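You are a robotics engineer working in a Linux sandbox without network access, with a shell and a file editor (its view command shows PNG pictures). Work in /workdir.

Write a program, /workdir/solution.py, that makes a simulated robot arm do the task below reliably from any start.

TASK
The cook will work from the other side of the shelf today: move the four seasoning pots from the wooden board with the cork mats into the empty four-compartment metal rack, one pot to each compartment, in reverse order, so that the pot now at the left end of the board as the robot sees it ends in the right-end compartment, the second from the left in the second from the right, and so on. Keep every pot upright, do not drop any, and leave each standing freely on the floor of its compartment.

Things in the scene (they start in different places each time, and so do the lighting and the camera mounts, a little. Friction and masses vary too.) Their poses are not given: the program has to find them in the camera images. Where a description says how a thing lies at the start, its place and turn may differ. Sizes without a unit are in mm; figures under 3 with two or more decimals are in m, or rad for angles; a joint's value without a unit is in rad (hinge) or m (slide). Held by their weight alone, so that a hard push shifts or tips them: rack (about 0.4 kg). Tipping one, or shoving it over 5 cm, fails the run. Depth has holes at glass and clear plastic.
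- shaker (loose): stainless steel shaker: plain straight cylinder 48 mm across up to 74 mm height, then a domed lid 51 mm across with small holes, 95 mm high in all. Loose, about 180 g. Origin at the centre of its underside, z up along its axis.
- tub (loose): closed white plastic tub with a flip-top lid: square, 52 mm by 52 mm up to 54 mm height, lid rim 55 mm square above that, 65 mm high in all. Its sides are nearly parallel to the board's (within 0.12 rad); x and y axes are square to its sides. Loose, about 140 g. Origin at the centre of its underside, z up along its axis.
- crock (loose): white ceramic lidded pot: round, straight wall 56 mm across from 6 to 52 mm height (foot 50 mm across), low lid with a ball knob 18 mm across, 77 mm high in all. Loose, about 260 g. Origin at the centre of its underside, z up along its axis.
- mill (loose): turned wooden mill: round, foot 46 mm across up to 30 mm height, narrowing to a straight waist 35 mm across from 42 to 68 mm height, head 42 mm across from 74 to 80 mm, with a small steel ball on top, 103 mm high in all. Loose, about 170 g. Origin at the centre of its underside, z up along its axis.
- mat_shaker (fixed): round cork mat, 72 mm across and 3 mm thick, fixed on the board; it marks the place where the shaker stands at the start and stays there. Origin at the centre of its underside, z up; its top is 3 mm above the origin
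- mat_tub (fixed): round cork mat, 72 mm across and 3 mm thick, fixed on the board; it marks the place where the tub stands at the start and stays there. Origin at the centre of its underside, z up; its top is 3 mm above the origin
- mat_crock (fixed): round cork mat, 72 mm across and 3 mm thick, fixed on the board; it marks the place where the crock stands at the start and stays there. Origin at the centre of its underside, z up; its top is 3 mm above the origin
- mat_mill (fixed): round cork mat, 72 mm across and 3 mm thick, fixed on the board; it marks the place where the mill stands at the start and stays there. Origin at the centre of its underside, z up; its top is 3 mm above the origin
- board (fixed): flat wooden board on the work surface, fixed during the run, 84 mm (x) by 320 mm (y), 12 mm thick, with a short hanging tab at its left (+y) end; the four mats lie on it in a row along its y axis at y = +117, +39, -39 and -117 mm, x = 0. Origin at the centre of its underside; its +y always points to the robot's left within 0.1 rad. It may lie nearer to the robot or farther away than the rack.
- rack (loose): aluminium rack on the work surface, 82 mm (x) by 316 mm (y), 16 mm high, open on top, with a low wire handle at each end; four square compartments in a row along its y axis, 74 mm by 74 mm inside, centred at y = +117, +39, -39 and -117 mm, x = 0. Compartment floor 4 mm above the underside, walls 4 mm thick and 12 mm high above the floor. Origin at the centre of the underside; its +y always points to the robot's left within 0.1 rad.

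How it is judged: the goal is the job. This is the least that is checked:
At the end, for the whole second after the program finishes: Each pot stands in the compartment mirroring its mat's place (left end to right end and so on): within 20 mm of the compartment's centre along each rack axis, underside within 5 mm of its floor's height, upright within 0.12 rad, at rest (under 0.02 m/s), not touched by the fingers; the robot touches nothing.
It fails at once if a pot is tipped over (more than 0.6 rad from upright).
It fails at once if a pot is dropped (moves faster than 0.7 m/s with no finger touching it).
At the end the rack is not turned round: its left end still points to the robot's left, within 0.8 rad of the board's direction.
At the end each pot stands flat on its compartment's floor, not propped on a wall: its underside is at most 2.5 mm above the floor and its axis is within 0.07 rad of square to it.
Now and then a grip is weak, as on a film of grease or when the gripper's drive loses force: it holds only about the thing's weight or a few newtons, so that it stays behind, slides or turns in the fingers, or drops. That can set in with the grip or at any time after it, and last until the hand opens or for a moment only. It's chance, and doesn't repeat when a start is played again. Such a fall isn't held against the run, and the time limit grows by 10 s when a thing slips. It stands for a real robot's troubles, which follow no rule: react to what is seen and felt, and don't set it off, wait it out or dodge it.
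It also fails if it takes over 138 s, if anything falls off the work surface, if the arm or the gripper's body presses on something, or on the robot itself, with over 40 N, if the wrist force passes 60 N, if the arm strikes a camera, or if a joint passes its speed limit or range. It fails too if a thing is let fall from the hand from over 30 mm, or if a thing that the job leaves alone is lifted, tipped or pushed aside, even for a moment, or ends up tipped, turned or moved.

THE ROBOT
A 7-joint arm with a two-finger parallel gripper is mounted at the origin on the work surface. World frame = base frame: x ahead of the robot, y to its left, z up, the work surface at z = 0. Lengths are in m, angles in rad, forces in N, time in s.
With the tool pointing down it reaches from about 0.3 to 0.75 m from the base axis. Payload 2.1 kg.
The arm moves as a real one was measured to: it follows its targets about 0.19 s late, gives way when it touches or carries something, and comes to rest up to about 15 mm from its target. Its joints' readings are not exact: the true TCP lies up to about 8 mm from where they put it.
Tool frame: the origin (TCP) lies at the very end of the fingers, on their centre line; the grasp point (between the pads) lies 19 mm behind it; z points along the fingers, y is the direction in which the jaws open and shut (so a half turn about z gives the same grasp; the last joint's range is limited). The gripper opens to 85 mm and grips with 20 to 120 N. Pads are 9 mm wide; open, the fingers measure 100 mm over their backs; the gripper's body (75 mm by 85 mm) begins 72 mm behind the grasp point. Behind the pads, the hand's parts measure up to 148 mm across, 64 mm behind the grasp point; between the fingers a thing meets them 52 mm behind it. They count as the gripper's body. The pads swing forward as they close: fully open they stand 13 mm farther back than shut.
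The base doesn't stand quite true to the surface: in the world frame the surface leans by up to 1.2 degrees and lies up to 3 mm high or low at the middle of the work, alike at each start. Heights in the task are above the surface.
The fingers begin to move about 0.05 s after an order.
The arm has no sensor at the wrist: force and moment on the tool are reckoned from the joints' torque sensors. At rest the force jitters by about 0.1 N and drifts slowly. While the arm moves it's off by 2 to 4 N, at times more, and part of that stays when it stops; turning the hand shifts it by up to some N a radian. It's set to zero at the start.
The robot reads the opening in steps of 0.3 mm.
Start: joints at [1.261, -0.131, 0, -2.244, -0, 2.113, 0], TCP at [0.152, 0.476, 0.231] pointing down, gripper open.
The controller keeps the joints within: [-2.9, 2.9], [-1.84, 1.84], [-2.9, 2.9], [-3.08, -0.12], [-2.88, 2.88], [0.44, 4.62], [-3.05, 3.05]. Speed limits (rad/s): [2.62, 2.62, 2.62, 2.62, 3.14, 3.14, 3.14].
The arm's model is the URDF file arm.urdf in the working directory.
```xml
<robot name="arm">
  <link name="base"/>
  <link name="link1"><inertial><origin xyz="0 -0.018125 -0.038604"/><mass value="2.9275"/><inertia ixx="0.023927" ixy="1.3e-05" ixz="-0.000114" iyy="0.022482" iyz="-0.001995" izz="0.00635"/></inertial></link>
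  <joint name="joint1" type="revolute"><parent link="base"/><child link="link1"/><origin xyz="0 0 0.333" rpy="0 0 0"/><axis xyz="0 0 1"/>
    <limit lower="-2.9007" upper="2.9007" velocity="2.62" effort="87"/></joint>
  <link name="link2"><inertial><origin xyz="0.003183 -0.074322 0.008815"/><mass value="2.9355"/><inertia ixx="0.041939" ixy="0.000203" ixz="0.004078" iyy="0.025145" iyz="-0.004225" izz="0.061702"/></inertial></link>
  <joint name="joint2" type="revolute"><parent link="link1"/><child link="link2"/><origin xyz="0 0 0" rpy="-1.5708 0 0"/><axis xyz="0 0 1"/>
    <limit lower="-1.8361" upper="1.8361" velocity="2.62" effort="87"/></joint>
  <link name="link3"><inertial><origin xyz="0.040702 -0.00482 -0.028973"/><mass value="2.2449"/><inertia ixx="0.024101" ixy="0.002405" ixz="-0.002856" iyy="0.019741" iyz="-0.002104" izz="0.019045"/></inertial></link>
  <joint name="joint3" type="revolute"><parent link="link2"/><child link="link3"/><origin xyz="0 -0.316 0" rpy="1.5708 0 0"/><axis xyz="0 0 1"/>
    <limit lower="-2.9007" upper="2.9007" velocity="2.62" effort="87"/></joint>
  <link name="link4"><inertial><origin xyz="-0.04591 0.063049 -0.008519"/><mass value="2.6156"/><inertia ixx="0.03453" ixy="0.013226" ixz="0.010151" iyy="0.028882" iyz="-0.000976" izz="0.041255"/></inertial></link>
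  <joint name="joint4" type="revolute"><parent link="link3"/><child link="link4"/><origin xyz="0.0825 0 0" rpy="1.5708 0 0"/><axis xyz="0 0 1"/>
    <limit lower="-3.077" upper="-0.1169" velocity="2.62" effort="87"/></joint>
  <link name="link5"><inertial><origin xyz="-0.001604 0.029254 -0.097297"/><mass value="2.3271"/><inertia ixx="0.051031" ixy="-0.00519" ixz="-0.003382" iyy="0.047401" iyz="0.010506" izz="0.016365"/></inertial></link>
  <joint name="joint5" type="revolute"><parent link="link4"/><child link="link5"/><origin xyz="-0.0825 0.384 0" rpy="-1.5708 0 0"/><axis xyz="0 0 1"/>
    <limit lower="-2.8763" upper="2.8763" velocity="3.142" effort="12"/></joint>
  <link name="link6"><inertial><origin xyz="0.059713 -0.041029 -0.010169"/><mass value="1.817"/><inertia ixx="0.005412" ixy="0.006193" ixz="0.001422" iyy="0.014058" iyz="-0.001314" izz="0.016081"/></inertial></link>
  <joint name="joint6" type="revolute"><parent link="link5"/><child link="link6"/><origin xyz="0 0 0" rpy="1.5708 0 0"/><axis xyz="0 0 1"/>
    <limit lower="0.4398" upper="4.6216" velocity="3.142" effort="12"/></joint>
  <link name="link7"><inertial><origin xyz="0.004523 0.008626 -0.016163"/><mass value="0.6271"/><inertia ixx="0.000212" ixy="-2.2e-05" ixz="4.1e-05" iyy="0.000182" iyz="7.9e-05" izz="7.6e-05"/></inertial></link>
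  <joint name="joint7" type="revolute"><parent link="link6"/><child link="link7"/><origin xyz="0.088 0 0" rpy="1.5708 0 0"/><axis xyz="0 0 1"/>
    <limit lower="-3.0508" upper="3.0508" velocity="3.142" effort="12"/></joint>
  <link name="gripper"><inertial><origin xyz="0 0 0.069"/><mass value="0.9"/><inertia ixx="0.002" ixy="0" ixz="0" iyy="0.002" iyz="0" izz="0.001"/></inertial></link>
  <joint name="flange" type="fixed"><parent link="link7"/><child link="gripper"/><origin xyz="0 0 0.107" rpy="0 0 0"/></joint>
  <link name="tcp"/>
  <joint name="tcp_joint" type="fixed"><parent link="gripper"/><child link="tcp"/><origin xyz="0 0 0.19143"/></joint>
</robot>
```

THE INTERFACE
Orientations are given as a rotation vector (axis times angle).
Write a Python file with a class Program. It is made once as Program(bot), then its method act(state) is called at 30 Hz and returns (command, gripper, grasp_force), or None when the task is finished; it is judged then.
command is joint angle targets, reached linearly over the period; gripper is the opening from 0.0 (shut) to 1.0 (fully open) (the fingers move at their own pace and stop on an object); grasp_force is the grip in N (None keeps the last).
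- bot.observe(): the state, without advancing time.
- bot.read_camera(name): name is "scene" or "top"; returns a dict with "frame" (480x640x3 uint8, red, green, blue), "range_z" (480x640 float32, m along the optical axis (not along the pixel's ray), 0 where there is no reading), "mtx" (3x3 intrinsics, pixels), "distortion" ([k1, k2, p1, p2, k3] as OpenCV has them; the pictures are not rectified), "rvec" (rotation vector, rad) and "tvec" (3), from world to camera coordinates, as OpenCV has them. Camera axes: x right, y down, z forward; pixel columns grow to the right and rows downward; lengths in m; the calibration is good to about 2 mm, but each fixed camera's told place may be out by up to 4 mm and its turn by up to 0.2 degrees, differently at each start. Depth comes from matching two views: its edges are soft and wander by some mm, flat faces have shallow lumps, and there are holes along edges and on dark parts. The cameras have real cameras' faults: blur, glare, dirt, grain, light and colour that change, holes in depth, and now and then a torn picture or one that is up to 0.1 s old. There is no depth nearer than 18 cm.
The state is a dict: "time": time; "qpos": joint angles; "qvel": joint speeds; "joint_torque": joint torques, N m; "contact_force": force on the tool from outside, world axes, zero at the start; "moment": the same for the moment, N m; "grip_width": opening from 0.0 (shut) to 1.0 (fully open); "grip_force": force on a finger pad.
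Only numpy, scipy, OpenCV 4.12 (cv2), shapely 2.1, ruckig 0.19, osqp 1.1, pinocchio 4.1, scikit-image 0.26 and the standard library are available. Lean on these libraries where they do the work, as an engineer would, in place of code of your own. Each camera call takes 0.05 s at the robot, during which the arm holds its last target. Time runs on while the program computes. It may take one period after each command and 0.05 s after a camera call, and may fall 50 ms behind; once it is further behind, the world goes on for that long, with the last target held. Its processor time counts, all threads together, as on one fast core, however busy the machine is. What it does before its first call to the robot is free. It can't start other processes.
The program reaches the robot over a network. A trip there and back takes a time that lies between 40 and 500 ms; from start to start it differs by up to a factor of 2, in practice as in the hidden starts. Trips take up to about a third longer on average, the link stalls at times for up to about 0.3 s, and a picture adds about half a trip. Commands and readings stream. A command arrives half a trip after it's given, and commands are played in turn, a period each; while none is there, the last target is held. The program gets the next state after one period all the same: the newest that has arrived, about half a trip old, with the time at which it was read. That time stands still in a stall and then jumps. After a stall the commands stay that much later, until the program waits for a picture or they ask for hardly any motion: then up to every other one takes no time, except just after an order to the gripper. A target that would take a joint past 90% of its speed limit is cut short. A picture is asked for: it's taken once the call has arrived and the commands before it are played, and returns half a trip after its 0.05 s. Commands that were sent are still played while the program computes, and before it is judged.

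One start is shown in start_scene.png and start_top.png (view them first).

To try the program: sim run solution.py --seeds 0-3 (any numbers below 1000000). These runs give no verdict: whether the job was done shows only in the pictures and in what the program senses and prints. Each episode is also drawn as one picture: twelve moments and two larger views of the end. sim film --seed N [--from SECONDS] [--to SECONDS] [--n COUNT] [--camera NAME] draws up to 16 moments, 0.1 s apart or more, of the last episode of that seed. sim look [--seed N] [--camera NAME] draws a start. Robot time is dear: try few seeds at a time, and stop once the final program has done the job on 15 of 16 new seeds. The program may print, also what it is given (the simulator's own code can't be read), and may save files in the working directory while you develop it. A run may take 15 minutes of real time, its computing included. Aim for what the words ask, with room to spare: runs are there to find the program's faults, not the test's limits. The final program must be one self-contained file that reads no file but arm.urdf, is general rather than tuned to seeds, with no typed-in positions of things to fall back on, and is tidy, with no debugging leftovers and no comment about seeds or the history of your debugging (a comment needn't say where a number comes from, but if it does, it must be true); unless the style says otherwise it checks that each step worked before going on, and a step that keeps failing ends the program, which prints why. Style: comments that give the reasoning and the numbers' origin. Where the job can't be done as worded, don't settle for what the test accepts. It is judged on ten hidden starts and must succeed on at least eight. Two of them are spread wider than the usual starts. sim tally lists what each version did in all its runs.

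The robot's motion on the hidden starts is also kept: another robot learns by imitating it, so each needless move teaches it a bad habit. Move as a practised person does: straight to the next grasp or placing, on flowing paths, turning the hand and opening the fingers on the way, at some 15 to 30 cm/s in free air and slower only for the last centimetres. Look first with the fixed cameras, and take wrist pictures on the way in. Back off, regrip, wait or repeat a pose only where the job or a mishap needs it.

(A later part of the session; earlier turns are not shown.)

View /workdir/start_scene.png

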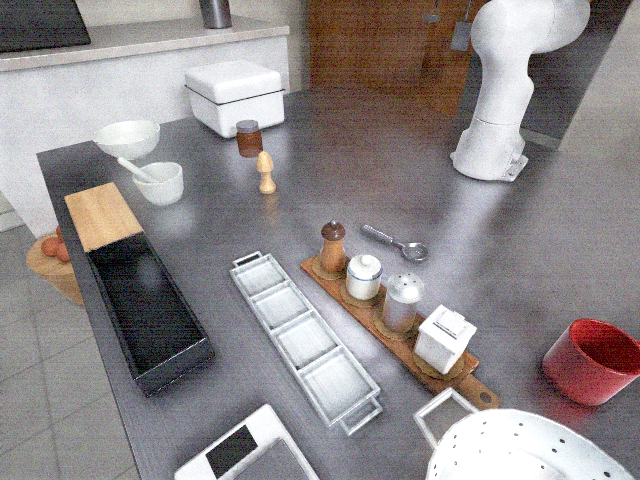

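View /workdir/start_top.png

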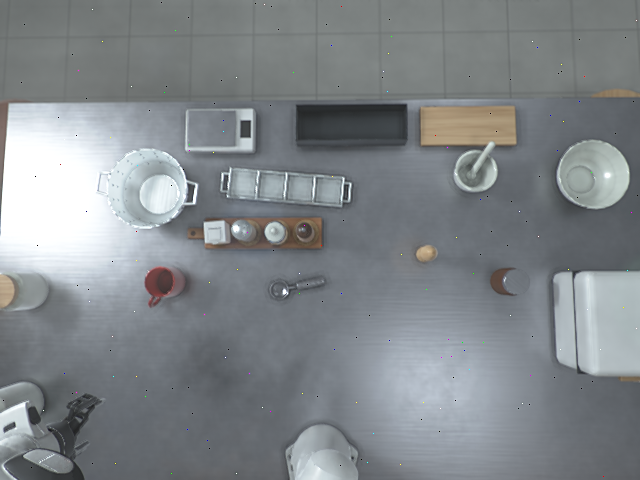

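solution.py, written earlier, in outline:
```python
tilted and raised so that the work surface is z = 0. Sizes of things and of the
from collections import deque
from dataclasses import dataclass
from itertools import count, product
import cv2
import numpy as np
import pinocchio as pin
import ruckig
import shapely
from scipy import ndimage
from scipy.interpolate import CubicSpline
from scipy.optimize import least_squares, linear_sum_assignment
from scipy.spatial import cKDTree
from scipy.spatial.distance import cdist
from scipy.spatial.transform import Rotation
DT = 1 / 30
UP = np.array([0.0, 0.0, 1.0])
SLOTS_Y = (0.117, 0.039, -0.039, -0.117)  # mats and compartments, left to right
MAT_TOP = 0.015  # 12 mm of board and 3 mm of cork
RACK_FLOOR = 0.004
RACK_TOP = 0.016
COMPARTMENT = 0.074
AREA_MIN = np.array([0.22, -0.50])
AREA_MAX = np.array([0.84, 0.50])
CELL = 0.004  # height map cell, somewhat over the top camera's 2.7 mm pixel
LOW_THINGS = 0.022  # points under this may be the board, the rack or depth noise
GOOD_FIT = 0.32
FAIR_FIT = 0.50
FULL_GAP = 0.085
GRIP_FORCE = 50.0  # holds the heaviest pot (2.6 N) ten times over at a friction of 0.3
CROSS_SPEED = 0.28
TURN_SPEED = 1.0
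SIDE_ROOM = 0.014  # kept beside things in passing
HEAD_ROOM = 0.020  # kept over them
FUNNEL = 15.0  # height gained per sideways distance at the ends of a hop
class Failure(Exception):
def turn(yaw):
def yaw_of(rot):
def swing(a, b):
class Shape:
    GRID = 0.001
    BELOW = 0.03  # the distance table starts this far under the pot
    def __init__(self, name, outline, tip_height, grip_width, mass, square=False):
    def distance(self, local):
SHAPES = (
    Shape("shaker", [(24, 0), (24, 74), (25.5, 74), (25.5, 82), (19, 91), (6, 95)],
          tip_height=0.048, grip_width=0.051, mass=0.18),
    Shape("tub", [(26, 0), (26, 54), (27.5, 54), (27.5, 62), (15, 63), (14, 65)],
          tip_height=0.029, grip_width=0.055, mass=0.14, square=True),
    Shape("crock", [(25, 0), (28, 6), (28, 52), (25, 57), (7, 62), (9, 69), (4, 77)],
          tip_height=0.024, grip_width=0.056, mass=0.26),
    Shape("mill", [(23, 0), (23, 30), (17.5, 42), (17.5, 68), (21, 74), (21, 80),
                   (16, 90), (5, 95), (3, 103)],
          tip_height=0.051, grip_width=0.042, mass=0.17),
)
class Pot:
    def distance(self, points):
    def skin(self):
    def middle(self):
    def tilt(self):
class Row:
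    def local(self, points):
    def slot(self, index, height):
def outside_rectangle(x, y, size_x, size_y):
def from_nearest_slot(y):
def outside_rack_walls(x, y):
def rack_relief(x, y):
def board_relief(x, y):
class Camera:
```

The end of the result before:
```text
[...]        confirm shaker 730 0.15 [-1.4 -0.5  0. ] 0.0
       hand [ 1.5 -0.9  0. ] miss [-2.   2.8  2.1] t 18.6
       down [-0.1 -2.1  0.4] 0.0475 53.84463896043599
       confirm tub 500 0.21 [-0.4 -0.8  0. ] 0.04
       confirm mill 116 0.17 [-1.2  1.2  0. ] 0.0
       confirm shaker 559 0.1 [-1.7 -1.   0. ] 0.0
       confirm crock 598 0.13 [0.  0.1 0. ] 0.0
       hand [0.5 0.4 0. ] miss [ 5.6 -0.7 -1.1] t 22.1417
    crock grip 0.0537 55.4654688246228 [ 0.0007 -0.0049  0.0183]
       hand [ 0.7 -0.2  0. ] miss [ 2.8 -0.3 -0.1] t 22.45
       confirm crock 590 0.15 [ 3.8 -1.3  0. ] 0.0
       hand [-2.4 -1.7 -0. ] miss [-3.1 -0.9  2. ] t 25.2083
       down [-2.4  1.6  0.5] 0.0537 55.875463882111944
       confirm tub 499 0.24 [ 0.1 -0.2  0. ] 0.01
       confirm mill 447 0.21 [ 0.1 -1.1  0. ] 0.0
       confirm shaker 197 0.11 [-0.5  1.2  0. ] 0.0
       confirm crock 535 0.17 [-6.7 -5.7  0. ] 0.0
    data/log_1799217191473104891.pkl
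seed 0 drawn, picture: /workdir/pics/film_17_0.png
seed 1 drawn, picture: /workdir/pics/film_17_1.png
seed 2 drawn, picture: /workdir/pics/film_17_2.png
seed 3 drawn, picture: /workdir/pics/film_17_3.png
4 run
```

```bash
cd /workdir; cat > pl.py <<'E'
import sys,pickle,numpy as np,cv2
from solution import Arm
a=Arm();out=[]
for f in sys.argv[1:]:
    log=pickle.load(open(f,'rb'))[0]
    P=np.array([a.pose(l[0]['qpos'])[0] for l in log]);W=np.array([a.pose(l[2])[0] for l in log]);Tr=np.array([a.jacobian(l[2])[:3]@l[4] for l in log]);F=np.array([l[0]['contact_force'] for l in log])
    im=np.full((900,1900,3),255,'u1');k=1900/len(log)
    def p(v,y,c): cv2.polylines(im,[np.c_[np.arange(len(v))*k,y-v].astype('i4')],False,c,1)
    C=[(0,0,255),(0,160,0),(255,0,0)]
    for y in(400,600,800): im[y]=100;im[y-50]=220;im[y+50]=220
    for j in range(3):
        s=[600,600,1500][j];o=[.5,0,.1][j]
        p((P[:,j]-o)*s,170,C[j]);p((W[:,j]-o)*s,170,(170,170,170));p((P[:,j]-np.roll(W[:,j],7))*5000,400,C[j]);p(Tr[:,j]*5000,600,C[j]);p(F[:,j]*5,800,C[j])
    p(np.array([l[0]['grip_force'] for l in log]),895,(0,0,0))
    out.append(im)
cv2.imwrite('t.png',np.vstack(out))
E
python3 pl.py data/log_1799217191473104891.pkl data/log_1799217194194261917.pkl
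```

View /workdir/t.png

View /workdir/pics/film_17_1.png

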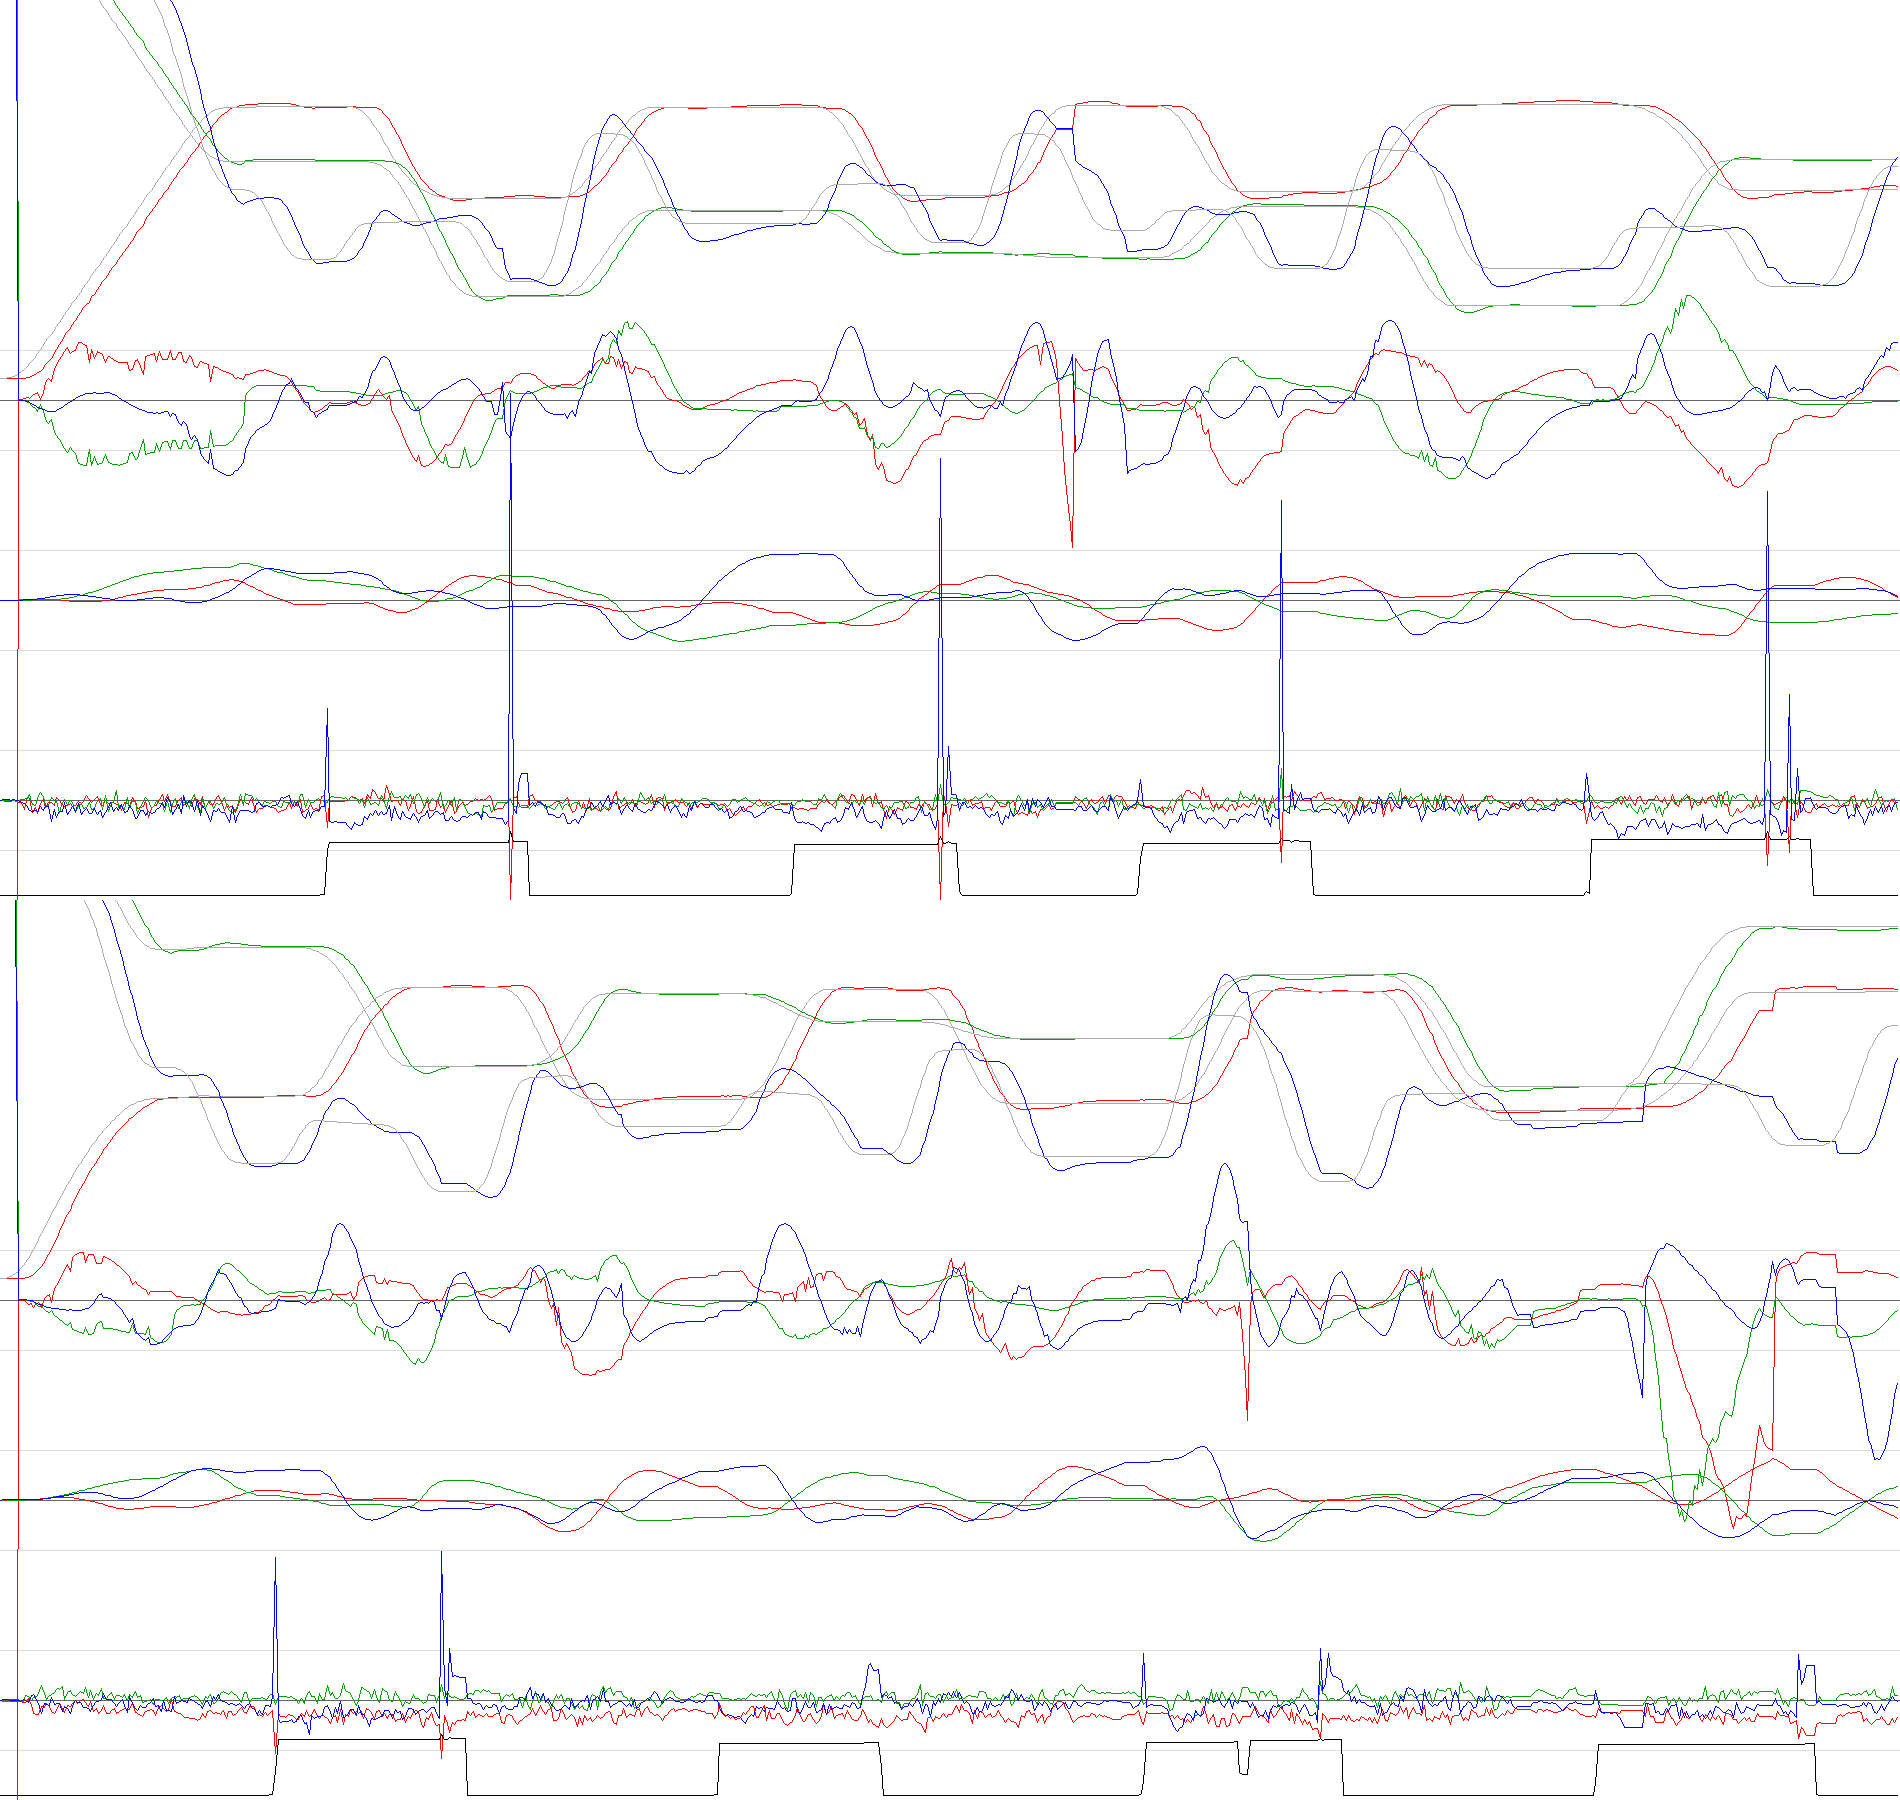

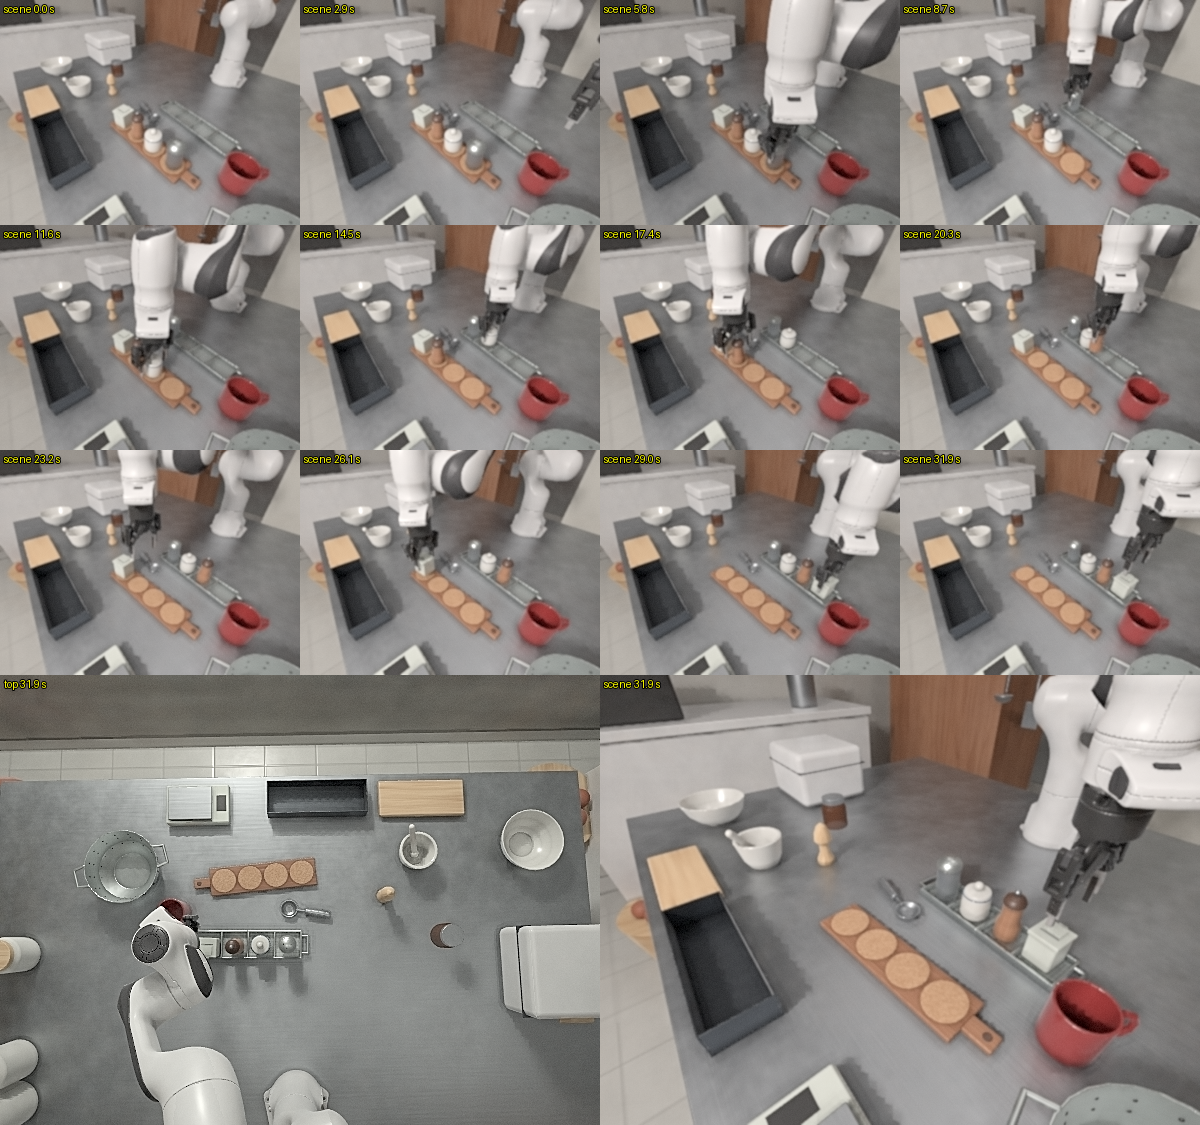

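```bash
cd /workdir; cat > idn3.py <<'E'
import sys,glob,pickle,numpy as np,pinocchio as pin
from solution import Arm
from scipy.optimize import least_squares
np.set_printoptions(precision=3,suppress=True,linewidth=200)
a=Arm();N=22;dt=1/60;Wn=[]
files=sys.argv[1:]
for r,f in enumerate(files):
    log=pickle.load(open(f,'rb'))[0]
    g=lambda k:np.array([l[0][k] for l in log]);q,v,t,F,gf=g('qpos'),g('qvel'),g('time'),g('contact_force'),g('grip_force')
    c=np.array([l[1][0] for l in log]);load=np.array([l[3] if len(l)>2 else 0 for l in log]);z=np.array([a.pose(x)[0][2] for x in q])
    d=np.diff(t);ok=np.ones(len(t),bool);tc=t.copy();cuts=[0]+list(np.where(d>.1)[0]+1)+[len(t)]
    held=np.where(np.diff((gf>1)*1))[0]
    for s,e in zip(held[::2],held[1::2]):
        m=(s+e)//2;ok[s-1:m]&=z[s-1:m]>z[s]+.004;ok[m:e+2]&=z[m:e+2]>z[e]+.016
    for s,e in zip(cuts,cuts[1:]):
        if s>3 and d[s-2]==0 and d[s-3]==0: continue
        k=np.arange(e-s)/30;tc=k+np.median(t[s:e]-k)
        i=s+9
        while i+N<e:
            if not ok[i:i+N+1].all() or abs(t[i:i+N+1]-tc[i-s:i-s+N+1]).max()>.04: i+=1;continue
            tt=t[i]+dt*np.arange(1,2*N-1);I=lambda X:np.stack([np.interp(tt,t,X[:,j]) for j in range(7)],1);qi=I(q);vi=I(v)
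            Wn.append((r,q[i],v[i],qi,np.array([pin.crba(a.model,a.data,x).copy() for x in qi]),np.array([a.jacobian(x).copy() for x in qi]),(gf[i]>1)*max(load[i],load[i-9]),tt,tc,c[s:e],np.array([pin.rnea(a.model,a.data,x,y,0*y)-pin.computeGeneralizedGravity(a.model,a.data,x) for x,y in zip(qi,vi)])));i+=14
run,q0,v0,Q,Ms,Js,L=[np.array([w[k] for w in Wn]) for k in range(7)];Co=np.array([w[10] for w in Wn]);print(len(Wn));R=len(files)
def sim(p):
    dl=p[35:35+R][run];fs=p[35+R:35+2*R][run]
    cd=np.array([np.stack([np.interp(w[7]-d,w[8],w[9][:,j]) for j in range(7)],1) for w,d in zip(Wn,dl)])
    JT=Js.swapaxes(-1,-2);K=np.diag(p[13:20])+(JT*np.repeat(p[1:3],3))@Js;D=np.diag(p[20:27])+(JT*np.repeat(p[3:5],3))@Js
    M=Ms*p[0]+p[5]*np.eye(7);A=M+dt*D+dt*dt*K;x=q0.copy();w=v0.copy();f=p[6:13]*dt*fs[:,None];out=[]
    for k in range(Q.shape[1]):
        b=(M[:,k]@w[...,None]+dt*K[:,k]@(cd[:,k]-x)[...,None])[...,0]-dt*(p[27:34]+Js[:,k,2]*L[:,None]*p[34]);Ak=A[:,k]
        for it in range(10):
            for j in range(7):
                r=b[:,j]-(Ak[:,j]*w).sum(1)+Ak[:,j,j]*w[:,j];w[:,j]=(r-np.minimum(np.maximum(r,-f[:,j]),f[:,j]))/Ak[:,j,j]
        x=x+dt*w;out.append(x)
    return (np.stack(out,1)-Q)*1e3
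p0=np.array([1,400,15,37,2,.1, .6,1,.6,.7,.5,.6,.5, 40,30,50,25,35,25,10, 4,6,5,5,3,2,1]+[0]*7+[1]+[.22]*R+[1]*R)
sc=np.where(p0==0,.5,p0);W=np.ones(len(p0))*8;W[0]=1000
r=least_squares(lambda u:np.r_[sim(p0+(u-1)*sc)[:,3::4].ravel(),(u-1)*W],np.ones(len(p0)),diff_step=.003,max_nfev=14,bounds=(np.where(p0==0,-9,.02),9));p=p0+(r.x-1)*sc
E=sim(p);print('M kx kr dx dr arm',p[:6],'f',p[6:13],'K',p[13:20],'D',p[20:27],'bias',p[27:34],'load,delay,fs',p[34:],E.reshape(-1,7).std(0),(Js[:,:,:3]@E[...,None]).reshape(-1,3).std(0),sep='\n')
E
time OMP_NUM_THREADS=1 python3 idn3.py data/probe.pkl data/log_*
```

```text
117
M kx kr dx dr arm
[  0.997 258.901  28.183  17.432   3.938   0.1  ]
f
[0.573 0.658 0.452 0.44  1.322 0.754 0.533]
K
[71.705 45.427 35.147 19.562 76.801 53.2   25.919]
D
[9.03  8.941 8.811 4.929 3.888 5.842 3.117]
bias
[ 0.274 -0.983  0.163  0.395 -0.028 -0.049 -0.142]
load,delay,fs
[0.969 0.21  0.171 0.215 0.193 0.213 1.568 1.528 1.535 1.52  1.494]
[1.962 2.83  1.563 3.858 0.393 2.462 2.119]
[1.47  1.371 1.165]

real	0m23.653s
user	0m22.417s
sys	0m1.032s
```

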